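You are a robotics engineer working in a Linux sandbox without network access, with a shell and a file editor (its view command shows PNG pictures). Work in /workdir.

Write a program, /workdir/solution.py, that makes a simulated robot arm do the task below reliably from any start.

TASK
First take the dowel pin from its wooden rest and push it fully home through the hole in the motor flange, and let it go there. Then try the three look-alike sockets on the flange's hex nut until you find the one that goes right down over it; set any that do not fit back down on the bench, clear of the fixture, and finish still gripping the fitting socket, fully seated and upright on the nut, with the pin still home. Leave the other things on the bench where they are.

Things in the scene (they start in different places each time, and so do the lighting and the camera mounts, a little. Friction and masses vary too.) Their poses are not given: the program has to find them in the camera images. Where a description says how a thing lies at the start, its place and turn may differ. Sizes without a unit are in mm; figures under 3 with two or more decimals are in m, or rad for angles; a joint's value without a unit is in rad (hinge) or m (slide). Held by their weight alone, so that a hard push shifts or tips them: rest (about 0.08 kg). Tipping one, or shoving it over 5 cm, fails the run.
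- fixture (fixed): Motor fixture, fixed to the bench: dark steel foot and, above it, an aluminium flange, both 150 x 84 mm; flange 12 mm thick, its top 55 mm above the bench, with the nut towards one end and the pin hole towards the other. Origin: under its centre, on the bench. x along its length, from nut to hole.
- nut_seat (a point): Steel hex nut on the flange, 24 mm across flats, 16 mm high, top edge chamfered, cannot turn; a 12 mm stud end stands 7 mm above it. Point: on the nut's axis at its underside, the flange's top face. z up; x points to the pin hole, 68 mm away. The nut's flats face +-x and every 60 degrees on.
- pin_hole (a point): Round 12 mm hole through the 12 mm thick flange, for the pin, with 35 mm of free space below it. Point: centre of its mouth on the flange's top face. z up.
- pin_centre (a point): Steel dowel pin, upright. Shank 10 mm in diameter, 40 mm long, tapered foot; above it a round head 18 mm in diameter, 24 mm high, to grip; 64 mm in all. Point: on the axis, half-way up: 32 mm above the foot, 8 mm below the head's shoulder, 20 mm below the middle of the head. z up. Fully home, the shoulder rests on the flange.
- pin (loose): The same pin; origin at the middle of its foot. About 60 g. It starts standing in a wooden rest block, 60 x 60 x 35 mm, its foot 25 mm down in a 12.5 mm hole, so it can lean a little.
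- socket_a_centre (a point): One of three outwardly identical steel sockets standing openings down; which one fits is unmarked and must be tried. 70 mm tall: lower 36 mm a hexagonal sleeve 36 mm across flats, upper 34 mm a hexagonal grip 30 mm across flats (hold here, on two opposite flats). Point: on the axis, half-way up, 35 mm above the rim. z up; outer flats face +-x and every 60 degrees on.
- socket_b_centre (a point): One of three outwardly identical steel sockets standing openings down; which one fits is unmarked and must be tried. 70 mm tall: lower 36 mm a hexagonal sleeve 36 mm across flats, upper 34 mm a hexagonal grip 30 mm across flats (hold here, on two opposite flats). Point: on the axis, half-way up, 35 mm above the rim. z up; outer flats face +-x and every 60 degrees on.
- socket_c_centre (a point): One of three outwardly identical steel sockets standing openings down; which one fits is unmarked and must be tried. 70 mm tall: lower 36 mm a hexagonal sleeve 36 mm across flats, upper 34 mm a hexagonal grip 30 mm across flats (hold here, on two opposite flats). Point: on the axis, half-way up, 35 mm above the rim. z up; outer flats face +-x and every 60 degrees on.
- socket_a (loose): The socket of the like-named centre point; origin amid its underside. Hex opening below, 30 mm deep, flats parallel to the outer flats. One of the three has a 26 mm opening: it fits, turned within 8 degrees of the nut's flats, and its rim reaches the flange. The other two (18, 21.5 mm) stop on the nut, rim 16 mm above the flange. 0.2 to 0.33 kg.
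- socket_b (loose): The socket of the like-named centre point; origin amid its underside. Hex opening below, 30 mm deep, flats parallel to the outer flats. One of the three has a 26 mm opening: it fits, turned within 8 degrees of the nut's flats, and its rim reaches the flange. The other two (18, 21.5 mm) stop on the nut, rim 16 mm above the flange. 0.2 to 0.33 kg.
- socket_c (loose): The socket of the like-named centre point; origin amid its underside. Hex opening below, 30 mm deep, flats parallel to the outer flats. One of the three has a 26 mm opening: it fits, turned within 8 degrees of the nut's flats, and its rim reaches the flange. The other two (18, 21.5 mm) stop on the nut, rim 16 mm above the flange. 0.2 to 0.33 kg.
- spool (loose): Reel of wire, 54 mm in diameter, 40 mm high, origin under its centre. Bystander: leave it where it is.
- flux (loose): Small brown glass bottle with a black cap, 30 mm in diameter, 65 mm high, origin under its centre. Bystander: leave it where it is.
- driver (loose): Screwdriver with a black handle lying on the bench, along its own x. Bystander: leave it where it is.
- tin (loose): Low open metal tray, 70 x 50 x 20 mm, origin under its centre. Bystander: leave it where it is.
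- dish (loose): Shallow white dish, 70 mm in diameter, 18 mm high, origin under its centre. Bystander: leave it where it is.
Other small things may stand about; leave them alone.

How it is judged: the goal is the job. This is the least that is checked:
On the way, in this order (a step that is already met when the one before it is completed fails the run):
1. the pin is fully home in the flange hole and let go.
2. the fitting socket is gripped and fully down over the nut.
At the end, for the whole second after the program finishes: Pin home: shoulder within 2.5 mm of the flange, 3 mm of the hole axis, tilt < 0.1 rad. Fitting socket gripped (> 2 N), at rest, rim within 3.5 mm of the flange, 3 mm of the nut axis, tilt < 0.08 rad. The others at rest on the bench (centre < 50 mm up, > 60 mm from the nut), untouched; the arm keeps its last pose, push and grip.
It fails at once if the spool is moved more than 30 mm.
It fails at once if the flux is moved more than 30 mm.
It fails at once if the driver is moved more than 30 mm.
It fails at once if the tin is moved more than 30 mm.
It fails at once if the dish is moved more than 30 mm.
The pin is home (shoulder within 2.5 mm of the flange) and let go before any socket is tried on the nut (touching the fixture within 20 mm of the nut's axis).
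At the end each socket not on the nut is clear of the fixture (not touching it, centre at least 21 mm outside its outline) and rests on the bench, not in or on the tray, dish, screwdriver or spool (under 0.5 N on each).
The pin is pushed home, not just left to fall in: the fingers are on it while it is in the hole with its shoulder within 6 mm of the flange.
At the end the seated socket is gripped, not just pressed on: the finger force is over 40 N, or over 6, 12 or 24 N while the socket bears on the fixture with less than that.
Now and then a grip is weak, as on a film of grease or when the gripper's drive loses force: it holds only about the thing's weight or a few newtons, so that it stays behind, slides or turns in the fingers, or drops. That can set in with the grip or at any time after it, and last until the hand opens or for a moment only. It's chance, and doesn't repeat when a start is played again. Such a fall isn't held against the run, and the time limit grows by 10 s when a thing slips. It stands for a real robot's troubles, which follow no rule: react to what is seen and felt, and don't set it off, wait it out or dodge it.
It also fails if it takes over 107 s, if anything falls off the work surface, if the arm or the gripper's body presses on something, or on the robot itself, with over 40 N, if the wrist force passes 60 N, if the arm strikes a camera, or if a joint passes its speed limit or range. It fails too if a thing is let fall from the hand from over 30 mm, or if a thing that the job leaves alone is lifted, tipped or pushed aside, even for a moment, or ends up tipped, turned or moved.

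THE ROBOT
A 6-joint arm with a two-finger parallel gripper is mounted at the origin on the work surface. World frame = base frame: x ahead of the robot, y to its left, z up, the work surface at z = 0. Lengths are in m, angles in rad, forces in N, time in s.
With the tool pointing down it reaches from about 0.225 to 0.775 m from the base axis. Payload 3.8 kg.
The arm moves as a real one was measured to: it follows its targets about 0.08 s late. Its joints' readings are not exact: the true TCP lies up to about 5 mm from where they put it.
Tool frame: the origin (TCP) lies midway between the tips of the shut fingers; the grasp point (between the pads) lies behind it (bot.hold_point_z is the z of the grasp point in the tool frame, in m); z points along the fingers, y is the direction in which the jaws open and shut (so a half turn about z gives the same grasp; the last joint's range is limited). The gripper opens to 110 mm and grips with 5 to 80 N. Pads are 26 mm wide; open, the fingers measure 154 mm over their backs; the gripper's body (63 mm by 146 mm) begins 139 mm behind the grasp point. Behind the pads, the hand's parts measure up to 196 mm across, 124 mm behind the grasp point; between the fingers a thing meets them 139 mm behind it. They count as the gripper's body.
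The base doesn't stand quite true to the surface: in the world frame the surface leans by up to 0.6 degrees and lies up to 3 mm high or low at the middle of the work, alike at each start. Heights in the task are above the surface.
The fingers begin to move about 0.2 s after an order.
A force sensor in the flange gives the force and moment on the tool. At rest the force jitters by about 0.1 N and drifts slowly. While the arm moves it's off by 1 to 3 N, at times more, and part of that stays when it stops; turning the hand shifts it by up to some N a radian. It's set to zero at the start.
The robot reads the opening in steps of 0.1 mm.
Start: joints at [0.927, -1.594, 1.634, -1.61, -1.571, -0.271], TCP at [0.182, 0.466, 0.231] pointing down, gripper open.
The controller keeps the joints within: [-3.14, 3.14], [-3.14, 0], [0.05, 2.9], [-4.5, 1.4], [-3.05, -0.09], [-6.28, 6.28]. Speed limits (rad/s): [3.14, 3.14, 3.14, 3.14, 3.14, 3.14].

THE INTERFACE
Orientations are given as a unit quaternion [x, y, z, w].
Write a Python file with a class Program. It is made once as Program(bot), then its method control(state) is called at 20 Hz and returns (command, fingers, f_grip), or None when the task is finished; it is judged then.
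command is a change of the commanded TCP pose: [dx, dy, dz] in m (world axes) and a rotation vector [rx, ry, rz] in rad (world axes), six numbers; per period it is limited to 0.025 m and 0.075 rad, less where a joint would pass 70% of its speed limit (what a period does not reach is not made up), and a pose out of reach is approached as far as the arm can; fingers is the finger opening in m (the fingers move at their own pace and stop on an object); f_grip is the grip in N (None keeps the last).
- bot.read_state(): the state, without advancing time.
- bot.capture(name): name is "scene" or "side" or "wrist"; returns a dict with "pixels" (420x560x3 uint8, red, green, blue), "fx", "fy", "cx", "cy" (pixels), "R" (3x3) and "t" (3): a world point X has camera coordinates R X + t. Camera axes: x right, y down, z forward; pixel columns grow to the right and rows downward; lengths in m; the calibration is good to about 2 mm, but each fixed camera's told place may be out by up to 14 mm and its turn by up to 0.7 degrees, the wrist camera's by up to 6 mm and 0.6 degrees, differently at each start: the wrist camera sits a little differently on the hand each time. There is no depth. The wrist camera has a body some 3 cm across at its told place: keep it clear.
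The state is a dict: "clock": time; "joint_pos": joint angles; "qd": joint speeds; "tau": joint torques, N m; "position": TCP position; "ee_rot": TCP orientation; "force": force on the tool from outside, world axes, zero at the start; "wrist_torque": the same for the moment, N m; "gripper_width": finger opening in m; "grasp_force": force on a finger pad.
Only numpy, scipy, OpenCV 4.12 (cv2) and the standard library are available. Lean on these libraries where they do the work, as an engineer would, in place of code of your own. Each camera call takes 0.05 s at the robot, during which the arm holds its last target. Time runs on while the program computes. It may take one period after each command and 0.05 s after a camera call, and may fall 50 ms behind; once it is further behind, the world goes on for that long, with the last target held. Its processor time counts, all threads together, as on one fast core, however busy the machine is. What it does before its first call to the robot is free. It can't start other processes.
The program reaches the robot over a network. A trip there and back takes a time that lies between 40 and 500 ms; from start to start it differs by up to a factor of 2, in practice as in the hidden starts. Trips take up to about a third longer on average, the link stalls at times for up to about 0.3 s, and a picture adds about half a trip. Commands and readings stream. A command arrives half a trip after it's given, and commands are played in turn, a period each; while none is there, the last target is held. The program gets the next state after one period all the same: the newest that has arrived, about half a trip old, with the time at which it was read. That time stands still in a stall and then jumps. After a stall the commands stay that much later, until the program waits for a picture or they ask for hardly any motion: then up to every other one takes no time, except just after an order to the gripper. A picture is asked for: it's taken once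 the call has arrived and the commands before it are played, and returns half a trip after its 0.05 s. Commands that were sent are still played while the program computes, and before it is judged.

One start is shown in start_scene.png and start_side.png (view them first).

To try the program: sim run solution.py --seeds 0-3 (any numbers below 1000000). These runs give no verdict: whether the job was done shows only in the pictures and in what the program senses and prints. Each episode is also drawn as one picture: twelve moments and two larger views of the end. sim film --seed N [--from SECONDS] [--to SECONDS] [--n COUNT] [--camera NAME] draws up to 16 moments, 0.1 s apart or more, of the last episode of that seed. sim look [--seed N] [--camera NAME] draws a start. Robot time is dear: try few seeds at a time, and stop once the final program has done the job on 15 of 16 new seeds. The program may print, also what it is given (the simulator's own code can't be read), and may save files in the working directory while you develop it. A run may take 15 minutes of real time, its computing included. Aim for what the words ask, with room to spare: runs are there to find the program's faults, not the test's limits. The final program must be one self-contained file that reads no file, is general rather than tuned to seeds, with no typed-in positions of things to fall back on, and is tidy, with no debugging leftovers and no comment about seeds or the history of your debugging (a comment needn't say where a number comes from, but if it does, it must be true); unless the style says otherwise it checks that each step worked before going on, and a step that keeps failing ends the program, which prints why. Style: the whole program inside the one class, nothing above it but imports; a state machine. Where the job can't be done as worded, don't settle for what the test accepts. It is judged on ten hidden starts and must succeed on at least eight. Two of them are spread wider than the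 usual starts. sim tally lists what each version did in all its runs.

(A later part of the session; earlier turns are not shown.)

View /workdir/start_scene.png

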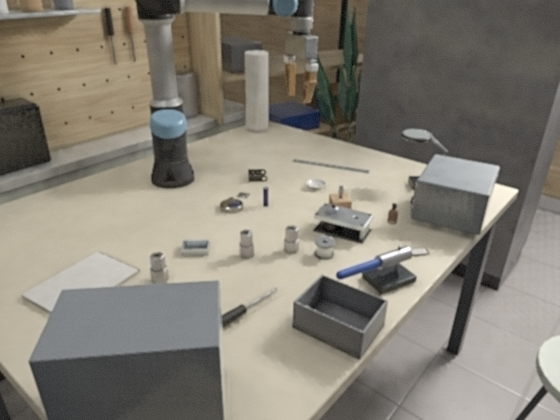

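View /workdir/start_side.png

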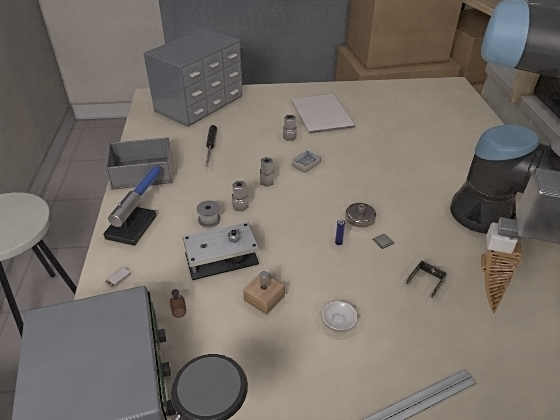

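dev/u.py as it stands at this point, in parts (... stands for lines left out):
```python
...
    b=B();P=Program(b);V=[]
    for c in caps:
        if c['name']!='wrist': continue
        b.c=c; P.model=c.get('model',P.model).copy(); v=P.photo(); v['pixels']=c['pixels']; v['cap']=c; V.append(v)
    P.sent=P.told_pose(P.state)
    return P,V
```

```bash
cd /workdir; cp solution.py dev/v2.py; cat > solution.py <<'E'
import cv2
import numpy as np
from scipy.ndimage import gaussian_filter1d
from scipy.optimize import least_squares, minimize
from scipy.spatial.transform import Rotation


class Program:
    """Push the dowel pin home, then find the socket that fits the nut and hold it there.

    A state machine: each state is a generator that yields one command per period and returns
    the next state.

        survey -> calibrate -> locate -> pick_pin -> insert_pin -> push_pin
        -> pick_socket -> try_socket -> seat_socket -> judge_socket -> hold_socket
        (a socket that does not fit: judge_socket -> put_back -> pick_socket)
        (a grip that gives way: back_away -> search -> pick_..., or stand_up if the thing fell over)

    Everything is seen with the wrist camera. The flange's four corner screws serve as a
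    calibration target: one fit gives the camera's place on the hand, the joints' offsets and the
    fixture's pose, and with it the plane of the bench. Poses are 4x4 matrices in the frame so
    corrected; a thing's pose is that of the middle of its top face. Lengths are in m.
    """

    PERIOD = 0.05
    # The arm: (d, a, twist) of each link, and the joint ranges kept to when the hand is tilted.
    LINKS = ((0.1625, 0, np.pi / 2), (0, -0.425, 0), (0, -0.3922, 0),
             (0.1333, 0, np.pi / 2), (0.0997, 0, -np.pi / 2), (0.0996, 0, 0))
    JOINT_RANGE = np.array([(-1.7, 1.7), (-2.6, -0.3), (0.4, 2.6), (-3.6, 0.3), (-2.7, -0.45), (-5.9, 5.9)])
    HOME_YAW = -np.pi / 2
    # Hand positions from which the reach is surveyed; all but the first three only if something is missing.
    SURVEY = ((0.5, 0.27), (0.5, 0.02), (0.5, -0.23), (0.58, -0.3), (0.37, -0.3),
              (0.35, 0), (0.37, 0.3), (0.58, 0.22), (0.62, -0.04))
    # Expected spread of the calibration: camera shift and turn, joint offsets, fixture shift and turn.
    SPREAD = np.array([0.003] * 3 + [0.005] * 3 + [1e-4, 0.004, 0.004, 0.004, 0.006, 0.015]
                      + [1, 1, 0.01, 0.006, 0.006, 1])

    # The fixture, in its own frame.
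    FLANGE_TOP, FLANGE_HALF = 0.055, (0.075, 0.042)
    HOLE, NUT = np.array([0.036, 0, 0.055]), np.array([-0.032, 0, 0.055])
    SCREWS = np.array([(x, y, 0.0555) for x in (-0.0665, 0.0665) for y in (-0.034, 0.034)])
    # Loose things. width: where gripped; opening: of the fingers to go round it; depth: of the
    # fingertips below the top; sections: (from, to, radius) measured down from the top.
    PIN = {"name": "pin", "length": 0.064, "width": 0.018, "opening": 0.036, "depth": 0.020, "round": True,
           "sections": ((0, 0.024, 0.009), (0.024, 0.06, 0.005))}
    SOCKET = {"name": "socket", "length": 0.07, "width": 0.03, "opening": 0.046, "depth": 0.028, "round": False,
              "sections": ((0, 0.034, 0.0173), (0.034, 0.07, 0.0208))}
    PIN_HEAD, PIN_TOP_IN_REST = 0.024, 0.074
    CARRY = 0.105                       # height of a carried thing's underside
    LIGHT_GRIP, FIRM_GRIP = 20.0, 55.0  # the light grip slides before the wrist is overloaded

    class Failure(Exception):
        """The job cannot be finished."""

    class Dropped(Exception):
        """The fingers have closed on nothing while they should be holding something."""

    def __init__(self, bot):
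        cv2.setNumThreads(1)
        self.bot = bot
        self.machine = self.run()
        self.state = None
        self.goal = self.sent = None    # the hand's wanted pose, and the same as the controller has it
        self.opening, self.grip = 0.11, self.LIGHT_GRIP
        self.holding = None             # width of the thing that should be in the fingers
        self.held = None                # its pose in the tool frame
        self.tool = self.mount = self.lens = None
        self.model = self.prior = np.zeros(18)
        self.bench = None               # the fixture's frame, whose xy plane is the bench
        self.views, self.surveyed, self.sightings = [], [], []
        self.calibrated = False
        self.thing = self.PIN
        self.rest = None
        self.pin_in_hole = False
        self.sockets, self.socket = [], None
        self.fallen = None
        self.troubles = {}

    def control(self, state):
        self.state = state
        return next(self.machine, None)

    def run(self):
        self.sent = self.goal = self.told_pose()
        self.tool = np.linalg.inv(self.links(self.state["joint_pos"])[-1]) @ self.sent
        self.photo()
        step = self.survey
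        while step:
            self.say(step.__name__)
            try:
                try:
                    step = yield from step()
                except self.Dropped:
                    self.trouble(f"the {self.thing['name']} slipped out of the fingers")
                    step = self.back_away
            except self.Failure as why:
                self.say(f"giving up: {why}")
                return
        self.say("done: the pin is home and the fitting socket is seated and gripped")

    def say(self, text):
        print(f"{self.state['clock']:6.1f} s  {text}")

    def trouble(self, what, retries=4):
        """Report a failed step, and end the program if it keeps failing."""
        self.say(what)
        self.troubles[what] = self.troubles.get(what, 0) + 1
        if self.troubles[what] > retries:
            raise self.Failure(f"{what} ({retries + 1} times)")

    # ------------------------------------------------------------------ states: finding things

    def survey(self):
        if len(self.surveyed) == len(self.SURVEY):
            raise self.Failure("could not find the fixture, the pin's rest and three sockets")
        yield from self.move(self.pose((*self.SURVEY[len(self.surveyed)], 0.36)) @ self.down(-np.pi))
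        self.surveyed.append((yield from self.look()))
        if self.calibrated:
            return self.locate
        if len(self.surveyed) >= 3:
            self.bench = self.find_fixture(self.surveyed)
        return self.survey if self.bench is None else self.calibrate

    def calibrate(self):
        self.model = self.prior = np.r_[np.zeros(12), self.bench[:2, 3], 0, 0, 0, self.yaw(self.bench)]
        for view in self.surveyed:
            self.sight_screws(view)
        self.adjust()
        good = 0
        for yaw, tilt in ((-np.pi, (0.35, 0, 0)), (-2.0, (0, -0.3, 0)), (-0.9, (0, 0.3, 0)),
                          (-1.5, (-0.3, 0, 0)), (-2.6, (0, 0.25, 0))):
            flange = self.pose(self.apply(self.bench, (0, 0, self.FLANGE_TOP)))
            yield from self.move(flange @ self.down(yaw) @ self.pose(turn=tilt) @ self.pose((0.055, 0, -0.085)))
            good += self.sight_screws((yield from self.look())) >= 3
            self.adjust()
            if good >= 3 and np.median(np.abs(self.misfit(self.model))) < 0.15:
                self.calibrated = True
                for view in self.views:
                    self.mask_hand(view)
                return self.locate
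        raise self.Failure("the flange's screws were not seen well enough to calibrate the camera")

    def locate(self):
        yield from self.tick()
        self.rest, tops = self.find_rest(self.surveyed), self.find_sockets(self.views)
        if self.rest is None or len(tops) < 3:
            return self.survey
        self.sockets = [{"top": top, "home": top, "tried": False, "lying": None} for top in tops[:3]]
        return self.pick_pin

    # ------------------------------------------------------------------ states: the pin

    def pick_pin(self):
        self.opening, self.grip, yaw = self.PIN["opening"], self.LIGHT_GRIP, self.HOME_YAW
        if self.pin_in_hole:
            top = self.apply(self.bench, self.HOLE + (0, 0, self.PIN_HEAD))
        else:
            yield from self.travel(self.camera_over(self.at_height(self.rest, self.PIN_TOP_IN_REST), yaw, 0.045))
            found = self.fit_pin_in_rest((yield from self.look()))
            if found is None:
                self.trouble("the pin is not in its rest")
                return self.search
            top, self.rest = found
            lean = top - self.rest
            if np.linalg.norm(lean) > 0.001:    # close along the lean, which sets the pin upright
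                yaw, top = yaw + (np.arctan2(lean[1], lean[0]) - yaw) % np.pi - np.pi / 2, self.rest
        self.held = self.pose((0, 0, -self.PIN["depth"]))
        grasp = self.hand_for(top, yaw)
        yield from self.travel(self.raised(grasp, 0.03))
        yield from self.move(grasp, speed=0.08)
        if not (yield from self.close(self.PIN["width"])):
            self.trouble("no firm grip on the pin")
            yield from self.release(0.05)
            return self.pick_pin
        if self.pin_in_hole:
            yield from self.move(self.raised(grasp, 0.008))
            yield from self.settle()
            return self.push_pin
        yield from self.move(self.raised(grasp, self.CARRY - 0.01), accel=1.0)
        yield from self.settle()
        return self.insert_pin

    def insert_pin(self):
        yield from self.move(self.raised(self.pin_home(), self.CARRY - 0.015), accel=1.2)
        self.sight_screws((yield from self.look()))
        self.adjust()
        yield from self.enter_hole(self.pin_home(), 0.019)
        return self.push_pin

    def push_pin(self):
        home = self.pin_home()
        stopped = ((yield from self.feel(self.raised(home, 0.002), 0.02, 7))
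                   or (yield from self.feel(self.raised(home, -0.0025), 0.006, 6)))
        gap = self.height(self.hand()) - self.height(home)
        yield from self.release(0.06 - gap)
        self.pin_in_hole = self.hole_covered((yield from self.look()))
        if not self.pin_in_hole:
            self.trouble("the pin is not in the hole")
            return self.search
        if not stopped or abs(gap) > 0.0015:
            self.trouble("the pin was not felt to stop fully home")
            return self.pick_pin
        self.thing = self.SOCKET
        return self.choose_socket

    def pin_home(self):
        return self.hand_for(self.apply(self.bench, self.HOLE + (0, 0, self.PIN_HEAD)), self.yaw(self.goal))

    def enter_hole(self, home, gap):
        """Lower the pin to `gap` short of `home`. If its foot misses, the pin has turned in the
        fingers, which it can only do across the pads: feel for the hole along that line."""
        across, above = np.cross(home[:3, 1], self.bench[:3, 2]), 0.058
        for offset in (0, 0.003, -0.003, 0.006, -0.006, 0.009, -0.009, 0.012, -0.012):
            aim = self.pose(offset * across) @ home
            yield from self.move(self.raised(aim, above), speed=0.12)
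            yield from self.settle()
            stopped = yield from self.feel(self.raised(aim, gap), 0.025, 8)
            reached = self.height(self.hand()) - self.height(home)
            if not stopped or reached < 0.028:
                return
            self.say("the pin's foot missed the hole")
            above = max(reached, 0.04) + 0.003
            yield from self.move(self.raised(aim, above))
        raise self.Failure("the pin will not enter the hole")

    # ------------------------------------------------------------------ states: the sockets

    def choose_socket(self):
        yield from self.tick()
        if all(socket["tried"] for socket in self.sockets):
            self.trouble("none of the sockets went down over the nut", retries=1)
            for socket in self.sockets:
                socket["tried"] = False
        self.socket = min((socket for socket in self.sockets if not socket["tried"]),
                          key=lambda socket: (socket["lying"] is not None, self.off_nut(socket["top"])))
        return self.pick_socket if self.socket["lying"] is None else self.search

    def pick_socket(self):
        self.opening, self.grip = self.SOCKET["opening"], self.LIGHT_GRIP
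        self.held = self.pose((0, 0, -self.SOCKET["depth"]))
        top = self.socket["top"]
        yaw = self.roomiest_yaw(top, self.HOME_YAW)
        above = self.raised(self.hand_for(top[:3, 3], yaw), self.SOCKET["depth"] + 0.035)
        top = yield from self.check_socket(top, above)
        if top is None:
            self.trouble("the socket is not standing where it was")
            return self.search
        self.socket["top"] = top
        grasp = self.hand_for(top[:3, 3], self.nearest_flat(top, yaw))
        yield from self.move(self.raised(grasp, self.SOCKET["depth"] + 0.004), speed=0.15)
        yield from self.move(grasp, speed=0.08)
        firm = yield from self.close(self.SOCKET["width"])
        self.held = self.socket_in_hand(self.photo())
        if not firm or self.held is None:
            self.trouble("no firm grip on the socket")
            yield from self.release(0.045)
            return self.pick_socket
        rim = self.height(top) - self.SOCKET["length"]
        on_nut = self.off_nut(top) < 0.0025
        if on_nut and rim < self.FLANGE_TOP + 0.004:
            return self.seat_socket
        yield from self.move(self.raised(grasp, self.CARRY - rim), accel=1.0)
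        if self.slipped((yield from self.look())):
            return self.put_back
        # A socket that fell on to something may have stood askew: it goes by way of the bench.
        return self.put_back if self.socket["tried"] or (rim > 0.003 and not on_nut) else self.try_socket

    def try_socket(self):
        yield from self.move(self.raised(self.socket_seat(), self.CARRY - self.FLANGE_TOP), accel=1.2)
        view = yield from self.look()
        if self.slipped(view):
            return self.put_back
        self.sight_screws(view)
        self.adjust()
        seat = self.socket_seat()
        yield from self.move(self.raised(seat, 0.027), accel=0.6)
        yield from self.settle()
        if ((yield from self.feel(self.raised(seat, 0.017), 0.025, 6))
                or (yield from self.feel(self.raised(seat, 0.011), 0.008, 6))):
            return self.judge_socket
        return self.back_away if self.slipped(self.photo(), 0.001) else self.seat_socket

    def seat_socket(self):
        seat = self.socket_seat()
        near = self.height(self.goal) - self.height(seat) < 0.005
        if near or not (yield from self.feel(self.raised(seat, 0.0015), 0.02, 8)):
            yield from self.feel(self.raised(seat, -0.0025), 0.006, 6)
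        return self.judge_socket

    def judge_socket(self):
        seat = self.socket_seat()
        view = yield from self.look()
        gap = self.height(self.view_hand(view)) - self.height(seat)
        if self.slipped(view, 0.001):
            return self.back_away
        if gap < -0.002:
            self.trouble("the socket was not felt to stop on the flange")
            return self.back_away
        if gap < 0.002:
            return self.hold_socket
        if 0.01 < gap < 0.018:
            self.say("this socket stops on the nut")
            self.socket["tried"] = True
        else:
            self.trouble("the socket stopped neither on the nut nor on the flange", retries=2)
        yield from self.move(self.raised(seat, self.CARRY - self.FLANGE_TOP), accel=0.8)
        yield from self.settle()
        return self.put_back

    def put_back(self):
        home = self.socket["home"]
        place = self.hand_for(home[:3, 3], self.roomiest_yaw(home, self.yaw(self.goal)))
        yield from self.move(self.raised(place, self.CARRY), accel=1.2)
        yield from self.move(self.raised(place, 0.027), accel=0.8)
        if self.slipped((yield from self.look())):
            yield from self.feel(self.raised(place, -0.002), 0.02, 5)
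        else:
            yield from self.move(self.raised(place, 0.0015), speed=0.06)
            yield from self.settle()
            yield from self.feel(self.raised(place, -0.003), 0.008, 5)
        yield from self.release(self.height(home) + 0.035 - self.height(self.goal))
        top = yield from self.check_socket(home, self.goal)
        if top is None:
            self.trouble("the socket is not standing where it was put")
            return self.search
        self.socket["top"] = top
        return self.choose_socket if self.socket["tried"] else self.pick_socket

    def hold_socket(self):
        self.grip = self.FIRM_GRIP
        yield from self.wait(0.5)
        if self.slipped((yield from self.look()), 0.001):
            return self.back_away
        if self.state["grasp_force"] < 45:
            self.trouble("the grip on the seated socket is weak")
            return self.back_away
        return None

    def check_socket(self, top, above):
        """The pose of a socket standing near `top`, seen from `above` or, in case of glare, from aside."""
        for aside in (0, 0.04):
            yield from self.travel(above @ self.pose((aside, 0, 0)))
            found = self.fit_socket((yield from self.look()), top, 0.015)
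            if found:
                return found[0]
        return None

    def socket_seat(self):
        top = self.apply(self.bench, self.NUT + (0, 0, self.SOCKET["length"]))
        return self.hand_for(top, self.nearest_flat(self.bench, self.yaw(self.goal)))

    def off_nut(self, pose):
        return np.linalg.norm(self.on_bench(pose[:3, 3])[:2] - self.NUT[:2])

    def socket_in_hand(self, view):
        hand = self.view_hand(view)
        found = self.fit_socket(view, hand @ self.pose((0, 0, -self.SOCKET["depth"])), 0.008)
        return np.linalg.inv(hand) @ found[0] if found else None

    def slipped(self, view, tolerance=0.0004):
        now = self.socket_in_hand(view)
        if now is not None and np.linalg.norm(now[:3, 3] - self.held[:3, 3]) < tolerance:
            return False
        self.trouble("the socket has moved in the fingers", retries=8)
        return True

    def roomiest_yaw(self, top, prefer):
        """The grip across a socket's flats that leaves the open fingers the most room."""
        def cost(yaw):
            fingers = self.finger_points(self.hand_for(top[:3, 3], yaw), self.SOCKET["opening"], 0.03)
            return abs(yaw - prefer) + 300 * max(0.012 - self.room(fingers), 0) + 3 * self.clutter(fingers)
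        yaws = self.nearest_flat(top, prefer) + np.pi / 3 * np.array([-1, 0, 1])
        return min(yaws, key=cost)

    # ------------------------------------------------------------------ states: after a slip

    def back_away(self):
        """Stop, let go, rise, and look for the thing first where it was."""
        self.holding, self.goal = None, self.hand()
        where = self.goal
        yield from self.release(max(0.17 - self.height(where), 0.01))
        yield from self.reach(self.pose(self.goal[:3, 3]) @ self.upright(self.HOME_YAW))
        if self.thing is self.PIN:
            at_rest = np.linalg.norm(where[:2, 3] - self.rest[:2]) < 0.01
            self.pin_in_hole = False
            return self.pick_pin if at_rest else self.search
        top = self.socket["top"]
        if self.height(top) < 0.08 and np.linalg.norm(where[:2, 3] - top[:2, 3]) < 0.01:
            return self.pick_socket
        if self.off_nut(where) < 0.02:
            top = self.find_standing((yield from self.look_closely(where[:3, 3])))
            if top is not None:
                self.socket["top"] = top
                return self.pick_socket
        return self.search

    def search(self):
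        """Repeat the survey's pictures, nearest first, and look closely at what has newly appeared."""
        self.trouble(f"searching for the {self.thing['name']}")
        self.opening, here = 0.11, self.goal[:2, 3]
        yield from self.move(self.raised(self.goal, max(0.17 - self.height(self.goal), 0)))
        for old in sorted(self.surveyed, key=lambda view: np.linalg.norm(view["told"][:2, 3] - here)):
            yield from self.reach(self.view_hand(old), speed=0.45)
            new = yield from self.look()
            if self.thing is self.PIN and self.hole_covered(new):
                self.pin_in_hole = True
                return self.pick_pin
            for spot in self.find_changes(old, new):
                views = yield from self.look_closely(spot)
                top = self.find_standing(views) if self.thing is self.SOCKET else None
                if top is not None:
                    self.socket.update(top=top, lying=None)
                    return self.choose_socket if self.socket["tried"] and self.is_clear(top) else self.pick_socket
                self.fallen = self.find_fallen(views, spot)
                if self.fallen is None:
                    continue
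                if self.thing is self.SOCKET and self.socket["lying"] is None and self.is_clear(self.fallen):
                    self.say("the socket lies clear on the bench; it stays there unless it is needed")
                    self.socket.update(top=self.fallen, lying=self.fallen)
                    return self.choose_socket
                return self.stand_up
        raise self.Failure(f"the {self.thing['name']} is nowhere to be seen")

    def stand_up(self):
        """Take a fallen thing with the hand tilted, turn it upright, and leave the pin in the hole
        or the socket at its first place, to be gripped afresh from above."""
        is_pin = self.thing is self.PIN
        top = self.apply(self.bench, self.HOLE + (0, 0, self.PIN_HEAD)) if is_pin else self.socket["home"][:3, 3]
        grasp, place = self.plan_stand_up(top)
        self.opening, self.grip = self.thing["opening"] + (-0.006 if is_pin else 0.002), self.LIGHT_GRIP + 5
        yield from self.reach(self.raised(grasp, 0.16 - self.height(grasp)))
        yield from self.move(self.raised(grasp, 0.03), speed=0.2)
        yield from self.settle()
        yield from self.feel(grasp, 0.02, 4)
        if not (yield from self.close(self.thing["width"], spare=0.001 if is_pin else 0.006)):
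            self.trouble(f"no firm grip on the fallen {self.thing['name']}", retries=2)
            return self.back_away
        yield from self.move(self.raised(grasp, 0.17 - self.height(grasp)), speed=0.25, accel=0.8)
        yield from self.reach(self.raised(place, 0.17 - self.height(place)))
        if is_pin:
            yield from self.enter_hole(place, 0.014)
        else:
            yield from self.move(self.raised(place, 0.012), speed=0.15, accel=0.6)
            yield from self.settle()
            yield from self.feel(self.raised(place, -0.008), 0.012, 5)
        yield from self.release(0.15 - self.height(self.goal))
        yield from self.reach(self.pose(self.at_height(top, 0.13)) @ self.upright(self.HOME_YAW))
        if is_pin:
            self.pin_in_hole = self.hole_covered((yield from self.look()))
            return self.pick_pin if self.pin_in_hole else self.search
        top = self.find_standing((yield from self.look_closely(top)))
        self.socket["lying"] = None
        if top is None:
            return self.search
        self.socket["top"] = top
        return self.choose_socket if self.socket["tried"] and self.is_clear(top) else self.pick_socket

    def plan_stand_up(self, top):
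        """Hand poses to grip the fallen thing and to have it upright with its top at `top`."""
        radius = self.thing["sections"][0][2] * (1 if self.thing["round"] else 0.866)
        best, plan = np.inf, None
        for tilt in np.radians((35, 22, 48)):
            for flip in (0, np.pi):
                tips = (max(0.002 - radius, -0.012) + 0.013 * np.sin(tilt), 0, -0.018)
                held = np.linalg.inv(self.pose(tips, (0, -np.pi / 2 - tilt, 0)) @ self.pose(turn=(0, 0, flip)))
                grasp = self.fallen @ np.linalg.inv(held)
                above = self.raised(grasp, 0.17 - self.height(grasp))
                joints = self.route(self.state["joint_pos"], self.goal, above)[1]
                if joints is None or self.follow(joints, above, self.difference(above, grasp)) is None:
                    continue
                first = self.crowding(grasp) + 0.2 * abs(tilt - 0.6) + 0.1 * np.abs(joints - self.state["joint_pos"]).max()
                for yaw in np.arange(8) * np.pi / 4:
                    place = self.pose(top) @ self.upright(yaw, facing_up=True) @ np.linalg.inv(held)
                    over = self.raised(place, 0.17 - self.height(place))
                    way = self.difference(above, over)
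                    cost = first + self.crowding(place) + 0.3 * np.linalg.norm(way[3:])
                    if cost < best:
                        there = self.route(joints, above, over)[1]
                        if there is not None and self.follow(there, over, self.difference(over, place)) is not None:
                            best, plan = cost, (grasp, place)
        if plan is None:
            raise self.Failure(f"the fallen {self.thing['name']} is out of reach")
        return plan

    def crowding(self, hand):
        """A cost for a tilted hand: how much is in the way of its fingers, and how low its camera is."""
        fingers = self.finger_points(hand, self.thing["opening"], 0.1)
        camera = self.height(hand @ self.mount)
        return 300 * max(0.004 - self.room(fingers), 0) + 10 * self.clutter(fingers) + 30 * max(0.14 - camera, 0)

    def is_clear(self, pose):
        """Whether a socket at `pose` rests on what was bare bench, well away from the fixture and the others."""
        body = self.apply(pose, [(x, y, z) for x, y in self.circle(0.018, 6)[0] for z in (0, -0.035, -0.07)])
        others = [socket["home"][:2, 3] for socket in self.sockets if socket is not self.socket]
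        return (self.on_bench(body)[:, 2].min() < 0.006 and self.on_bench(body.mean(axis=0))[2] < 0.04
                and self.room(body, height=0) > 0.012 and self.clutter(body) == 0
                and all(np.linalg.norm(body[:, :2] - other, axis=1).min() > 0.04 for other in others))

    def look_closely(self, spot):
        """Two pictures of a spot, from straight above and from one side."""
        self.opening, views = 0.11, []
        above = self.camera_over(self.at_height(spot, 0), self.HOME_YAW, 0.17)
        for inward in (0, 0.09):
            yield from self.reach(self.pose((-inward if spot[0] > 0.45 else inward, 0, 0)) @ above, speed=0.45)
            views.append((yield from self.look()))
        return views

    # ------------------------------------------------------------------ free space

    def finger_points(self, hand, opening, length):
        """Points on the open fingers, from their tips to `length` behind."""
        return self.apply(hand, [(x, side * (opening / 2 + y), -z) for z in np.linspace(0, length, 4)
                                 for x in (-0.013, 0, 0.013) for y in (0, 0.006 + 0.4 * z) for side in (-1, 1)])

    def room(self, points, height=None):
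        """The least distance of the points from the fixture and from the other standing sockets."""
        local = self.on_bench(points)
        heights = local[:, 2] if height is None else np.full(len(local), height)
        gaps = [np.maximum((np.abs(local[:, :2]) - self.FLANGE_HALF).max(axis=1), heights - self.FLANGE_TOP),
                np.maximum(np.linalg.norm(local[:, :2] - self.NUT[:2], axis=1) - 0.014, heights - 0.078)]
        for socket in self.sockets:
            if socket is not self.socket:
                away = np.linalg.norm(points[:, :2] - socket["top"][:2, 3], axis=1)
                gaps.append(np.maximum(away - 0.021, heights - self.height(socket["top"])))
        return np.min(gaps)

    def clutter(self, points):
        """The share of the points that no picture has shown to have bare bench behind them."""
        free = self.on_bench(points)[:, 2] > 0.085
        for view in self.views:
            uv = self.project(view, points).astype(np.float32)
            free |= cv2.remap(view["bare"], uv[None], None, cv2.INTER_NEAREST)[0] > 0
        return 1 - free.mean()

    # ------------------------------------------------------------------ poses

    @staticmethod
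    def pose(shift=(0, 0, 0), turn=(0, 0, 0)):
        pose = np.eye(4)
        pose[:3, :3] = cv2.Rodrigues(np.array(turn, float))[0]
        pose[:3, 3] = shift
        return pose

    @staticmethod
    def apply(pose, points):
        return np.asarray(points) @ pose[:3, :3].T + pose[:3, 3]

    @staticmethod
    def difference(a, b):
        """The shift and the turn, in world axes, that take pose a to pose b."""
        return np.r_[b[:3, 3] - a[:3, 3], Rotation.from_matrix(b[:3, :3] @ a[:3, :3].T).as_rotvec()]

    def nudged(self, pose, step):
        out = self.pose(pose[:3, 3] + step[:3], step[3:])
        out[:3, :3] = out[:3, :3] @ pose[:3, :3]
        return out

    @staticmethod
    def yaw(pose):
        return np.arctan2(pose[1, 0], pose[0, 0])

    def down(self, yaw):
        return self.pose(turn=(0, 0, yaw)) @ self.pose(turn=(np.pi, 0, 0))

    def upright(self, yaw, facing_up=False):
        """An orientation square to the bench, its z down (the hand's) or up (a thing's)."""
        lean = self.pose(turn=np.cross((0, 0, 1), self.bench[:3, 2]))
        return lean @ (self.pose(turn=(0, 0, yaw)) if facing_up else self.down(yaw))

    def level(self, point, yaw=0):
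        return self.pose(point) @ self.upright(yaw, facing_up=True)

    def hand_for(self, top, yaw):
        """The upright hand pose that has the top of the held thing at `top`."""
        return self.pose(top) @ self.upright(yaw) @ self.pose(-self.held[:3, 3])

    def camera_over(self, point, yaw, clearance):
        return self.pose(point) @ self.upright(yaw) @ self.pose((*-self.mount[:2, 3], -clearance))

    def on_bench(self, points):
        return (points - self.bench[:3, 3]) @ self.bench[:3, :3]

    def height(self, pose):
        return self.on_bench(pose[:3, 3])[2]

    def at_height(self, point, height):
        return point + (height - self.on_bench(point)[2]) * self.bench[:3, 2]

    def raised(self, pose, by):
        return self.pose(by * self.bench[:3, 2]) @ pose

    def nearest_flat(self, hexagon, yaw):
        """The hand yaw nearest to `yaw` whose pads are parallel to flats of the hexagon."""
        return yaw + (self.yaw(hexagon) - yaw + 2 * np.pi / 3) % (np.pi / 3) - np.pi / 6

    # ------------------------------------------------------------------ the arm

    def links(self, joints):
        """The frame of each joint, then that of the flange."""
        frames = [np.diag([-1.0, -1, 1, 1])]
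        for c, s, (d, a, twist) in zip(np.cos(joints), np.sin(joints), self.LINKS):
            ct, st = np.cos(twist), np.sin(twist)
            frames.append(frames[-1] @ np.array([[c, -s * ct, s * st, a * c], [s, c * ct, -c * st, a * s],
                                                 [0, st, ct, d], [0, 0, 0, 1]]))
        return np.array(frames)

    def jacobian(self, joints):
        frames = self.links(joints)
        axes, tcp = frames[:6, :3, 2], (frames[6] @ self.tool)[:3, 3]
        return np.c_[np.cross(axes, tcp - frames[:6, :3, 3]), axes].T

    def follow(self, joints, start, way):
        """The joint angles after a straight move, or None if the arm cannot make it in comfort."""
        count = int(max(np.linalg.norm(way[:3]) / 0.05, np.linalg.norm(way[3:]) / 0.2)) + 1
        for u in np.r_[np.arange(1, count + 1) / count, 1]:
            frames = self.links(joints)
            step = np.linalg.solve(self.jacobian(joints), self.difference(frames[6] @ self.tool, self.nudged(start, way * u)))
            joints = joints + step
            if (np.abs(step).max() > 0.45 or frames[3:6, 2, 3].min() < 0.16
                    or np.any(joints < self.JOINT_RANGE[:, 0]) or np.any(joints > self.JOINT_RANGE[:, 1])):
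                return None
        return joints

    def route(self, joints, start, target):
        """A way to `target` and the joint angles there, turning the long way round if the short one is barred."""
        way = self.difference(start, target)
        angle = np.linalg.norm(way[3:])
        there = self.follow(joints, start, way)
        if there is None and angle > 1.5:
            way = np.r_[way[:3], way[3:] * (1 - 2 * np.pi / angle)]
            there = self.follow(joints, start, way)
        return way, there

    def told_pose(self):
        return self.pose(self.state["position"], Rotation.from_quat(self.state["ee_rot"]).as_rotvec())

    def arm_error(self):
        return self.jacobian(self.state["joint_pos"]) @ self.model[6:12]

    def hand(self):
        return self.nudged(self.told_pose(), self.arm_error())

    def lag(self):
        return np.linalg.norm(self.state["position"] - self.sent[:3, 3])

    def tick(self):
        """One period: send the hand towards its goal, and watch the grip."""
        step = self.difference(self.sent, self.nudged(self.goal, -self.arm_error()))
        step /= max(1, np.linalg.norm(step[:3]) / 0.0249, np.linalg.norm(step[3:]) / 0.0749)
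        self.sent = self.nudged(self.sent, step)
        yield step, self.opening, self.grip
        if self.holding and self.state["gripper_width"] < self.holding - 0.009:
            raise self.Dropped

    def wait(self, seconds):
        for _ in range(round(seconds / self.PERIOD)):
            yield from self.tick()

    def settle(self):
        """Wait until the readings have caught up with the commands."""
        for _ in range(20):
            yield from self.tick()
            if self.lag() < 0.0003:
                return

    def move(self, target, speed=0.45, accel=1.8):
        yield from self.glide(self.difference(self.goal, target), speed, accel, 1.45)

    def glide(self, way, speed, accel, turn_speed):
        start, length, angle = self.goal, np.linalg.norm(way[:3]), np.linalg.norm(way[3:])
        seconds = max(1.5 * length / speed, np.sqrt(6 * length / accel), 1.5 * angle / turn_speed, np.sqrt(angle))
        for u in np.linspace(0, 1, int(np.ceil(seconds / self.PERIOD)) + 1)[1:]:
            self.goal = self.nudged(start, way * u * u * (3 - 2 * u))
            yield from self.tick()

    def travel(self, target):
        """Move across the bench, rising above the things on it first."""
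        if self.height(self.goal) < 0.1:
            yield from self.move(self.raised(self.goal, 0.11 - self.height(self.goal)))
        yield from self.move(target)

    def reach(self, target, speed=0.3):
        """A move that may turn the hand far, and so minds the joints' ranges and speeds."""
        way, there = self.route(self.state["joint_pos"], self.goal, target)
        if there is None:
            way = self.difference(self.goal, target)
        yield from self.glide(way, speed, 1.5, 1.3)

    def feel(self, target, speed, limit):
        """Move down until the thing pushes back with `limit` N; True if it did. The commands never
        run far ahead of the readings, so a stalled link cannot build up a hard push."""
        start, zero = self.goal, self.state["force"][2]
        way = self.difference(start, target)
        count, done = int(np.linalg.norm(way[:3]) / speed / self.PERIOD) + 1, 0
        for _ in range(3 * count + 30):
            if done == count and self.lag() < 0.0002:
                break
            if self.lag() < 0.38 * speed + 0.0003:
                done = min(done + 1, count)
            self.goal = self.nudged(start, way * done / count)
            yield from self.tick()
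            if self.state["force"][2] - zero > limit:
                self.goal = self.raised(self.goal, self.height(self.hand()) - self.height(self.goal))
                yield from self.wait(0.3)
                return True
        return False

    def close(self, width, spare=0.001):
        """Grip; True if the fingers stop firmly on a thing of this width (they bend a few mm on it)."""
        self.opening, firm = 0.0, 0
        for _ in range(36):
            yield from self.tick()
            firm = firm + 1 if self.state["grasp_force"] > 0.6 * self.grip else 0
            if firm == 3:
                if -0.007 < self.state["gripper_width"] - width < spare:
                    self.holding = width
                break
        return self.holding is not None

    def release(self, rise):
        self.holding, self.opening = None, self.thing["opening"]
        for _ in range(30):
            yield from self.tick()
            if self.state["gripper_width"] > self.opening - 0.005:
                break
        yield from self.move(self.raised(self.goal, rise))

    # ------------------------------------------------------------------ the camera

    def look(self):
        yield from self.wait(0.15)
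        view = self.photo()
        astray = self.difference(self.sent, self.told_pose())
        if np.abs(self.state["qd"]).max() < 0.02 and np.abs(astray * (1, 1, 1, 0.2, 0.2, 0.2)).max() > 0.002:
            self.sent = self.told_pose()    # the controller cut a move short
        return view

    def photo(self):
        """A wrist picture as channels relative to the bench's colour: grey, tint (red less blue, for
        edges) and warmth (their ratio, which shadows hardly change)."""
        shot = self.bot.capture("wrist")
        self.state = self.bot.read_state()
        camera = np.linalg.inv(np.r_[np.c_[shot["R"], shot["t"]], [[0, 0, 0, 1]]])
        if self.mount is None:
            self.mount = np.linalg.inv(self.told_pose()) @ camera
            self.lens = np.array([[shot["fx"], 0, shot["cx"]], [0, shot["fy"], shot["cy"]], [0, 0, 1]])
        red, green, blue = (channel.astype(np.float32) for channel in cv2.split(shot["pixels"]))
        grey, warmth = red + green + blue, np.log((red + 8) / (blue + 8))
        brightness = np.median(grey[:220:4, ::4])
        view = {"told": camera @ np.linalg.inv(self.mount), "jacobian": self.jacobian(self.state["joint_pos"]),
                "opening": self.state["gripper_width"], "grey": grey / brightness,
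                "tint": 3 * (red - blue) / brightness, "warmth": warmth - np.median(warmth[:220:4, ::4])}
        self.mask_hand(view)
        self.views.append(view)
        return view

    def mask_hand(self, view):
        """Mark the pixels that the hand leaves clear, and those of them that show bare bench."""
        clear = np.ones(view["grey"].shape, np.float32)
        clear[332:] = 0
        to_camera = np.linalg.inv(self.nudged(self.mount, self.model[:6]))
        profile = ((-0.002, 0.003), (0.004, 0.003), (0.03, -0.06), (0.06, -0.11), (0.06, -0.16), (-0.002, -0.16))
        for side in (-1, 1):
            finger = [(x, side * (view["opening"] / 2 + y), z) for x in (-0.016, 0.016) for y, z in profile]
            cv2.fillConvexPoly(clear, cv2.convexHull(self.pixel(to_camera, finger).astype(np.int32)), 0)
        rough = cv2.morphologyEx(cv2.blur(view["grey"], (3, 3)), cv2.MORPH_GRADIENT, np.ones((5, 5)))
        bare = (np.abs(cv2.blur(view["warmth"], (3, 3))) < 0.05) & (rough < 0.1) & (view["grey"] > 0.45) & (clear > 0)
        view["clear"] = clear
        view["bare"] = cv2.morphologyEx(bare.astype(np.uint8), cv2.MORPH_OPEN, np.ones((11, 11)))

    def view_hand(self, view, model=None):
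        return self.nudged(view["told"], view["jacobian"] @ (self.model if model is None else model)[6:12])

    def camera(self, view, model=None):
        return self.view_hand(view, model) @ self.nudged(self.mount, (self.model if model is None else model)[:6])

    def pixel(self, to_camera, points):
        seen = self.apply(to_camera, points) @ self.lens.T
        return seen[..., :2] / np.maximum(seen[..., 2:], 1e-3)

    def project(self, view, points, model=None):
        return self.pixel(np.linalg.inv(self.camera(view, model)), points)

    def sample(self, view, channel, plane, xy):
        """A channel's values at a two-dimensional array of points in the xy plane of a pose."""
        points = np.concatenate([xy, np.zeros_like(xy[..., :1])], axis=-1)
        uv = self.pixel(np.linalg.inv(self.camera(view)) @ plane, points).astype(np.float32)
        return cv2.remap(view[channel], uv, None, cv2.INTER_CUBIC)

    def top_view(self, view, channel, plane, half, cell):
        """A channel redrawn on the xy plane of a pose, `half` = (columns, rows) to each side of its origin."""
        cells = np.array([[cell, 0, -cell * half[0]], [0, cell, -cell * half[1]], [0, 0, 1]])
        warp = self.lens @ (np.linalg.inv(self.camera(view)) @ plane)[:3, [0, 1, 3]] @ cells
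        return cv2.warpPerspective(view[channel], warp, (2 * half[0] + 1, 2 * half[1] + 1),
                                   flags=cv2.INTER_LINEAR | cv2.WARP_INVERSE_MAP)

    def whole_view(self, view, channel, height, cell):
        """A top view of all that the arm can reach, and a function from its (column, row) to the world."""
        centre, half = np.array([0.52, 0, height]), (round(0.3 / cell), round(0.56 / cell))
        plane = self.pose(centre) if self.bench is None else self.level(self.at_height(centre, height))
        return (self.top_view(view, channel, plane, half, cell),
                lambda col, row: self.apply(plane, ((col - half[0]) * cell, (row - half[1]) * cell, 0)))

    # ------------------------------------------------------------------ outlines and spots

    @staticmethod
    def circle(radius, count=32):
        """An outline: points and their outward normals."""
        angle = np.arange(count) * 2 * np.pi / count
        normals = np.c_[np.cos(angle), np.sin(angle)]
        return radius * normals, normals

    def polygon(self, sides, across, count=8):
        middles, normals = self.circle(across / 2, sides)
        along = np.linspace(-0.7, 0.7, count)[:, None] * across / 2 * np.tan(np.pi / sides)
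        points = middles[:, None] + along * (normals[:, None, ::-1] * (-1, 1))
        return points.reshape(-1, 2), np.repeat(normals, count, axis=0)

    def slopes(self, view, channel, plane, outline, reach):
        """A channel's rise per mm along each normal of an outline."""
        points, normals = outline
        offsets = np.linspace(-reach, reach, 2 * round(reach / 0.0002) + 1)
        values = self.sample(view, channel, plane, points[:, None] + offsets[:, None] * normals[:, None])
        return offsets, gaussian_filter1d(values, 2, axis=1, order=1) * 5

    def fit_outline(self, view, channel, plane, outline, reach, sign=1):
        """Shift and turn a plane so that the outline lies on the edges where the channel rises
        outwards (falls, for sign -1). Also returns the share of the outline that does, the edges'
        steepness, and how much larger than the outline they are."""
        points, normals = outline
        design = np.c_[normals, 100 * (points[:, 0] * normals[:, 1] - points[:, 1] * normals[:, 0]), np.ones(len(points))]
        for span in (reach, 0.002):
            offsets, slope = self.slopes(view, channel, plane, outline, span)
            slope = sign * slope
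            peak = slope.max(axis=1, keepdims=True)
            near = np.abs(offsets - offsets[slope.argmax(axis=1), None]) < 0.0015
            crest = np.maximum(slope - 0.6 * peak, 0) * near + 1e-9
            edge = crest @ offsets / crest.sum(axis=1)
            weight = np.ones(len(points))
            for scale in (1e-3, 5e-4, 3e-4, 2e-4, 2e-4):
                fit = np.linalg.solve(design.T * weight @ design + 1e-3 * np.eye(4), design.T * weight @ edge)
                miss = edge - design @ fit
                weight = 1 / (1 + (miss / scale) ** 2)
            plane = plane @ self.pose((fit[0], fit[1], 0), (0, 0, 100 * fit[2]))
        return plane, np.mean(np.abs(miss) < 0.0005), np.median(peak), abs(fit[3])

    def match_disc(self, view, channel, plane, radius, search, method):
        """Shift a plane to the best match, within `search`, of a disc where the channel is low."""
        cell = 0.0005
        size, reach = round((radius + 0.003) / cell), round(search / cell)
        disc = cv2.circle(np.ones((2 * size + 1,) * 2, np.float32), (size, size), round(radius / cell), 0, -1)
        match = cv2.matchTemplate(self.top_view(view, channel, plane, (size + reach,) * 2, cell), disc, method)
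        return plane @ self.pose((*(np.array(cv2.minMaxLoc(match)[3]) - reach) * cell, 0))

    def dark_spots(self, view, height, radius, ring):
        """Places at a height where a disc is darker than every part of a ring around it."""
        cell = 0.0015
        grey, to_world = self.whole_view(view, "grey", height, cell)
        clear = self.whole_view(view, "clear", height, cell)[0]
        reach = round(ring / cell)
        kernel = cv2.circle(np.zeros((2 * reach + 1,) * 2, np.uint8), (reach, reach), reach, 1)
        around = cv2.erode(cv2.GaussianBlur(grey * clear, (0, 0), 0.8), kernel)
        dark = cv2.GaussianBlur(grey, (0, 0), 0.45 * radius / cell) / (around + 1e-3) + (clear < 0.99)
        rows, cols = np.nonzero((dark < 0.9) & (dark == cv2.erode(dark, np.ones((7, 7)))))
        return np.reshape([to_world(col, row) for col, row in zip(cols, rows)], (-1, 3))

    # ------------------------------------------------------------------ the fixture and the calibration

    def find_fixture(self, views):
        """The fixture's rough pose, from the rectangle of its screws, its hole and its nut."""
        best, found = 0, None
        rings = np.array([self.circle(radius)[0] for radius in (0.002, 0.011)])
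        for view in views:
            spots = self.dark_spots(view, self.FLANGE_TOP, 0.004, 0.0065)
            gaps = np.linalg.norm(spots[:, None] - spots, axis=2)
            for i, j in zip(*np.nonzero(np.abs(gaps - 2 * self.SCREWS[-1, 0]) < 0.007)):
                along = spots[j] - spots[i]
                edge = self.pose((spots[i] + spots[j]) / 2, (0, 0, np.arctan2(along[1], along[0])))
                for side in self.SCREWS[:2, 1]:
                    flange = edge @ self.pose((0, side, 0))
                    screws = self.apply(flange, self.SCREWS * (1, 1, 0))
                    count = np.sum(np.linalg.norm(screws[:, None] - spots, axis=2).min(axis=1) < 0.005)
                    if count < 3:
                        continue
                    (hole, by_hole), (_, by_nut) = (self.sample(view, "grey", flange, rings + place[:2]).mean(axis=1)
                                                    for place in (self.HOLE, self.NUT))
                    if hole < 0.7 * by_hole and by_nut < by_hole and count + 1 - by_nut / by_hole > best:
                        best, found = count + 1 - by_nut / by_hole, flange @ self.pose((0, 0, -self.FLANGE_TOP))
        return found

    def sight_screws(self, view):
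        """Note where the screws are in a picture; returns how many were seen."""
        cell, reach, half = 0.001, 14, np.array([100, 70])
        plane = self.bench @ self.pose((0, 0, self.SCREWS[0, 2]))
        grey, clear = (self.top_view(view, name, plane, half, cell) for name in ("grey", "clear"))
        dark = cv2.GaussianBlur(grey, (0, 0), 4) - cv2.GaussianBlur(grey, (0, 0), 2)
        dark *= cv2.erode(clear, np.ones((11, 11))) > 0.99
        votes = sum(dark[row - reach:row + reach + 1, col - reach:col + reach + 1]
                    for col, row in np.round(self.SCREWS[:, :2] / cell).astype(int) + half)
        shift = (np.array(cv2.minMaxLoc(votes)[3]) - reach) * cell
        screws, pixels = [], []
        for screw in self.SCREWS:
            plane = self.bench @ self.pose(screw + (*shift, 0))
            if self.sample(view, "clear", plane, self.circle(0.006)[0][None]).min() < 0.99:
                continue
            plane, share, steep, oversize = self.fit_outline(view, "grey", plane, self.circle(0.004), 0.003)
            if share > 0.8 and steep > 0.05 and oversize < 0.0007:
                screws.append(screw)
                pixels.append(self.project(view, plane[:3, 3]))
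        if len(screws) >= 2:
            self.sightings.append((view, np.array(screws), np.array(pixels)))
        return len(screws)

    def fixture_pose(self, model):
        return self.pose(model[12:15], (*model[15:17], 0)) @ self.pose(turn=(0, 0, model[17]))

    def misfit(self, model):
        """How far, in pixels, the model puts the screws from where they were seen."""
        fixture = self.fixture_pose(model)
        return np.concatenate([np.zeros(0)] + [(self.project(view, self.apply(fixture, screws), model) - pixels).ravel()
                                               for view, screws, pixels in self.sightings])

    def adjust(self):
        """Refit the calibration to all the sightings so far."""
        def residuals(model):
            miss = self.misfit(model) / 0.08
            return np.r_[miss / (1 + (miss / 3) ** 2) ** 0.25, (model - self.prior) / self.SPREAD]
        self.model = least_squares(residuals, self.model, x_scale=0.001, ftol=1e-3, max_nfev=12).x
        self.bench = self.fixture_pose(self.model)
        self.goal = self.nudged(self.sent, self.arm_error())

    def hole_covered(self, view):
        """Whether the flange's dark hole is in the picture but hidden, as it is under the pin's head."""
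        rings, plane = np.array([self.circle(radius)[0] for radius in (0.003, 0.022)]), self.bench @ self.pose(self.HOLE)
        core, around = self.sample(view, "grey", plane, rings)
        return self.sample(view, "clear", plane, rings[:1]).min() > 0.99 and np.percentile(core, 20) > 0.55 * np.median(around)

    # ------------------------------------------------------------------ the pin and the sockets in pictures

    def find_rest(self, views):
        """The rough place of the wooden rest: the only wood-coloured patch of its size."""
        disc = cv2.circle(np.zeros((23, 23), np.float32), (11, 11), 11, 1, -1)
        best, found = 0.55, None
        for view in views:
            warmth, to_world = self.whole_view(view, "warmth", 0.03, 0.003)
            wood = ((warmth > 0.085) & (self.whole_view(view, "clear", 0.03, 0.003)[0] > 0.99)).astype(np.float32)
            alone = cv2.filter2D(wood, -1, disc / disc.sum()) - 2 * np.maximum(cv2.blur(wood, (45, 45)) - 0.38, 0)
            _, score, _, place = cv2.minMaxLoc(cv2.GaussianBlur(alone, (0, 0), 2))
            if score > best:
                best, found = score, to_world(*place)
        return found

    def fit_pin_in_rest(self, view):
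        """The pin's top, and where it would be if the pin stood upright; None if the pin is not there."""
        top = self.level(self.at_height(self.rest, self.PIN_TOP_IN_REST))
        top = self.match_disc(view, "tint", top, 0.009, 0.02, cv2.TM_CCOEFF)
        top, share, steep, oversize = self.fit_outline(view, "tint", top, self.circle(0.009, 48), 0.002)
        if share < 0.7 or steep < 0.03 or oversize > 0.0012:
            return None
        square = self.polygon(4, 0.06, 12)
        block, share, _, _ = max((self.fit_outline(view, "tint", self.level(self.at_height(top[:3, 3], 0.035), yaw), square, 0.008, -1)
                                  for yaw in np.arange(10) * np.pi / 20), key=lambda fit: fit[1] * fit[2])
        return top[:3, 3], self.at_height(block[:3, 3], self.PIN_TOP_IN_REST) if share > 0.7 else top[:3, 3]

    def fit_socket(self, view, near, search):
        """The pose of a socket's top in the plane `near`, from its dark square drive hole, and how plainly
        the hexagon around it shows; None if there is no socket."""
        top = self.match_disc(view, "grey", near, 0.007, search, cv2.TM_CCOEFF_NORMED)
        ring, normals = self.circle(0.0073, 64)
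        corners = self.sample(view, "grey", top, ring[None])[0] @ (normals @ (1, 1j)) ** 4
        top = top @ self.pose(turn=(0, 0, np.angle(corners) / 4))
        top, share, steep, oversize = self.fit_outline(view, "grey", top, self.polygon(4, 0.0125), 0.0025)
        if share < 0.75 or steep < 0.05 or oversize > 0.0008:
            return None
        choices = [top, top @ self.pose(turn=(0, 0, np.pi / 2))]    # either pair of the square's sides may be the flats'
        edges = [sum(np.abs(self.slopes(view, channel, choice, self.polygon(6, 0.03), 0.0016)[1]
                            .reshape(6, 8, -1).mean(axis=1)).max(axis=1).mean() for channel in ("grey", "tint"))
                 for choice in choices]
        plain = max(edges) - min(edges)
        return (choices[int(np.argmax(edges))], plain) if plain > 0.03 and max(edges) > 1.35 * min(edges) else None

    def socket_tops(self, view, height):
        fits = (self.fit_socket(view, self.level(spot), 0.003) for spot in self.dark_spots(view, height, 0.006, 0.011)
                if height > 0.1 or np.any(np.abs(self.on_bench(spot)[:2]) > self.FLANGE_HALF))
        return [fit for fit in fits if fit]

    def find_sockets(self, views):
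        """The sockets standing on the bench, the most surely seen first."""
        groups = []
        for view in views:
            for top, plain in self.socket_tops(view, self.SOCKET["length"]):
                group = next((g for g in groups if np.linalg.norm(g[0][0][:3, 3] - top[:3, 3]) < 0.02), None)
                if group is None:
                    groups.append([(top, plain)])
                else:
                    group.append((top, plain))
        groups.sort(key=lambda group: -sum(plain for _, plain in group))
        return [max(group, key=lambda fit: fit[1])[0] for group in groups]

    def find_standing(self, views):
        """The lost socket, if two pictures agree that it stands upright at some height."""
        eyes = [self.camera(view)[:3, 3] for view in views]
        first, second = ([top[:3, 3] for height in (0.07, 0.13) for top, _ in self.socket_tops(view, height)] for view in views)
        others = [socket["top"][:3, 3] for socket in self.sockets if socket is not self.socket]
        for a in first:
            for b in second:
                along = np.linalg.lstsq(np.c_[a - eyes[0], eyes[1] - b], eyes[1] - eyes[0], rcond=None)[0]
                point = eyes[0] + along[0] * (a - eyes[0])
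                if not 0.06 < self.on_bench(point)[2] < 0.16 or any(np.linalg.norm(point - o) < 0.02 for o in others):
                    continue
                if self.on_bench(point)[2] < 0.074:
                    point = self.at_height(point, self.SOCKET["length"])
                fits = [self.fit_socket(view, self.level(point), 0.002) for view in views]
                if all(fits) and np.linalg.norm(fits[0][0][:3, 3] - fits[1][0][:3, 3]) < 0.002:
                    return fits[0][0]
        return None

    def find_changes(self, old, new):
        """Up to two places where a picture has edges that an earlier one from the same pose lacks."""
        change = sum(np.abs(cv2.GaussianBlur(new[name] - old[name], (0, 0), 1.5)) for name in ("grey", "warmth"))
        before, after = (np.minimum(np.hypot(*np.gradient(cv2.GaussianBlur(view["grey"], (0, 0), 0.8))), 0.08)
                         for view in (old, new))
        fresh = np.maximum(after - cv2.dilate(before, np.ones((3, 3))) - 0.01, 0) * np.minimum(change / 0.1, 1) * new["clear"]
        if self.thing is self.SOCKET:
            known = [(self.apply(self.bench, self.HOLE + (0, 0, 0.012)), 16)]
            known += [(self.apply(socket["top"], (0, 0, -0.035)), 32) for socket in self.sockets if socket is not self.socket]
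            for point, radius in known:
                cv2.circle(fresh, self.project(new, point).astype(int).tolist(), radius, 0, -1)
        heat, to_world = self.whole_view(dict(new, fresh=fresh), "fresh", 0.02, 0.0015)
        heat, spots = cv2.GaussianBlur(heat, (0, 0), 10), []
        for _ in range(2):
            _, score, _, place = cv2.minMaxLoc(heat)
            if score > 0.003:
                spots.append(to_world(*place))
            cv2.circle(heat, place, 40, 0, -1)
        return spots

    def upper_edges(self):
        """Points on the edges that the lying thing shows from above (its x is up), and their directions."""
        angles = np.linspace(0, np.pi, 7 if self.thing["round"] else 4)
        lines = []
        for start, end, radius in self.thing["sections"]:
            rings = [np.c_[radius * np.sin(angles), radius * np.cos(angles), np.full(len(angles), -z)] for z in (start, end)]
            lines += [(rings[0][n], rings[1][n]) for n in ((0, -1) if self.thing["round"] else range(4))]
            lines += [pair for ring in rings for pair in zip(ring, ring[1:])]
        points, directions = [], []
        for a, b in lines:
            length = np.linalg.norm(b - a)
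            count = max(round(length / 0.003), 1)
            points += [a + (b - a) * (n + 0.5) / count for n in range(count)]
            directions += [(b - a) / length] * count
        return np.array(points), np.array(directions)

    def find_fallen(self, views, spot):
        """The pose of the thing lying near `spot`, by matching its edges to two pictures; None if it is not there."""
        points, directions = self.upper_edges()
        middle = self.thing["length"] / 2
        radius = max(section[2] for section in self.thing["sections"]) * (1 if self.thing["round"] else 0.866)
        gradients = [np.dstack([g for name in ("grey", "tint") for g in np.gradient(cv2.GaussianBlur(view[name], (0, 0), 0.9))[::-1]])
                     * view["clear"][..., None] for view in views]
        cameras = [np.linalg.inv(self.camera(view)) for view in views]

        def lying(x, y, height, yaw, pitch):
            return (self.level(self.at_height(np.array([x, y, spot[2]]), height), yaw)
                    @ self.pose(turn=(0, pitch - np.pi / 2, 0)) @ self.pose((0, 0, middle)))

        def scores(place, shifts, count):
            """For each shift of the pose: the edges' strength across the model's lines, less that along them."""
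            total = 0
            for camera, gradient in list(zip(cameras, gradients))[:count]:
                pose = camera @ lying(*place)
                uv = self.pixel(pose, points)
                along = self.pixel(pose, points + 0.001 * directions) - uv
                along = (along / np.linalg.norm(along, axis=1, keepdims=True)).astype(np.float32)
                moved = self.pixel(camera, lying(*place)[:3, 3] + shifts) - self.pixel(pose, (0, 0, 0))
                g = cv2.remap(gradient, (uv + moved[:, None]).astype(np.float32), None, cv2.INTER_LINEAR)
                for sign, (u, v) in ((1, (along[:, 1], -along[:, 0])), (-1, along.T)):
                    strength = np.abs(g[..., 0] * u + g[..., 1] * v) + 2 * np.abs(g[..., 2] * u + g[..., 3] * v)
                    total = total + sign * np.mean(strength / (strength + 0.03), axis=1) / count
            return total

        steps = np.arange(-0.03, 0.031, 0.0025)
        shifts = np.array([(x, y, 0) for x in steps for y in steps])
        guesses = []
        for support in (0, self.FLANGE_TOP) if self.room(spot[None], height=0) < 0.03 else (0,):
            for yaw in np.arange(48) * np.pi / 24:
                found = scores((*spot[:2], support + radius, yaw, 0), shifts, 1)
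                guesses.append((found.max(), (*(spot + shifts[found.argmax()])[:2], support + radius, yaw, 0)))
        guesses = [np.array(place) for _, place in sorted(guesses, reverse=True)[:5]]
        guesses.append(guesses[0] + (0, 0, 0, np.pi, 0))
        scale = np.diag([0.002, 0.002, 0.005, 0.06, 0.08])
        best = min((minimize(lambda place: 0.5 * place[4] ** 2 - scores(place, np.zeros((1, 3)), 2)[0], guess, method="Nelder-Mead",
                             options={"initial_simplex": np.r_[[guess], guess + scale], "maxfev": 150})
                    for guess in guesses), key=lambda fit: fit.fun)
        self.say(f"DBG fallen {best.x.round(4).tolist()} {best.fun:.3f}")
        place = best.x
        if abs(place[2] - radius) < 0.004:
            place[2] = radius
        return lying(*place) if -best.fun > 0.25 and place[2] >= radius else None
E
python3 - <<'E'
s=open('/workdir/dev/u.py').read()
s=s.replace("b.c=c; P.model","b.c=c; P.state=c['st']\n        if P.tool is None: P.tool=np.linalg.inv(P.links(P.state['joint_pos'])[-1])@P.told_pose()\n        P.model").replace("P.sent=P.told_pose(P.state)","P.sent=P.goal=P.told_pose(); P.bench=P.fixture_pose(P.model)\n    for v in V: P.mask_hand(v)")
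open('/workdir/dev/u.py','w').write(s)
E
cd dev; cat > t5.py <<'E'
from u import *
import time
out=[]
for r,k in ((12295636,'S'),(3048561,'S'),(10210824,'P'),(9782205,'P')):
    caps,log,said=load(r)
    P,V=replay(caps); P.thing=P.SOCKET if k=='S' else P.PIN
    t=time.process_time(); tops=P.find_sockets(V[:7]); print(r,[x[:2,3] for x in tops],P.find_rest(V[1:4]),time.process_time()-t)
    P.sockets=[dict(top=t,home=t,tried=False,lying=None) for t in tops]
    if k=='S': P.socket=min(P.sockets,key=lambda s:np.linalg.norm(s['top'][:3,3]-P.apply(P.bench,P.HOLE)))
    for new in V[-4:-2]:
        old=min(V[1:4],key=lambda v:np.linalg.norm(v['told']-new['told']));sp=P.find_changes(old,new);print(' ',sp,P.hole_covered(new))
    t=time.process_time()
    if k=='S':
        T=P.find_standing(V[-2:]);print('  standing',None if T is None else P.on_bench(T[:3,3]),time.process_time()-t)
    T=P.find_fallen(V[-2:],sp[0]);print('  t',time.process_time()-t)
    if T is None: continue
    P.fallen=T; print('  clear',P.is_clear(T));t=time.process_time()
    top=P.apply(P.bench,P.HOLE+(0,0,.024)) if k=='P' else P.socket['home'][:3,3]
    g,pl=P.plan_stand_up(top);print(g,'\n',pl,P.crowding(g),P.crowding(pl),time.process_time()-t)
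    for v in V[-2:]:
        c=P.project(v,P.apply(T,(0,0,-.03)));im=cv2.resize(cv2.getRectSubPix(v['pixels'],(140,140),tuple(c)),(560,560),interpolation=cv2.INTER_CUBIC)
        for pts,col in ((P.apply(T,P.upper_edges()[0]),(0,255,0)),(P.finger_points(g,P.thing['opening'],.1),(255,0,0))):
          for q in P.project(v,pts): cv2.circle(im,tuple(((q-c)*4+279.5).round().astype(int).tolist()),2,col,-1)
        out.append(im)
    out.append(cv2.resize(V[-2]['pixels']*(1-V[-2]['bare'][...,None]),(560,560)))
mont(out,3,'../m.png')
E
python3 t5.py
```

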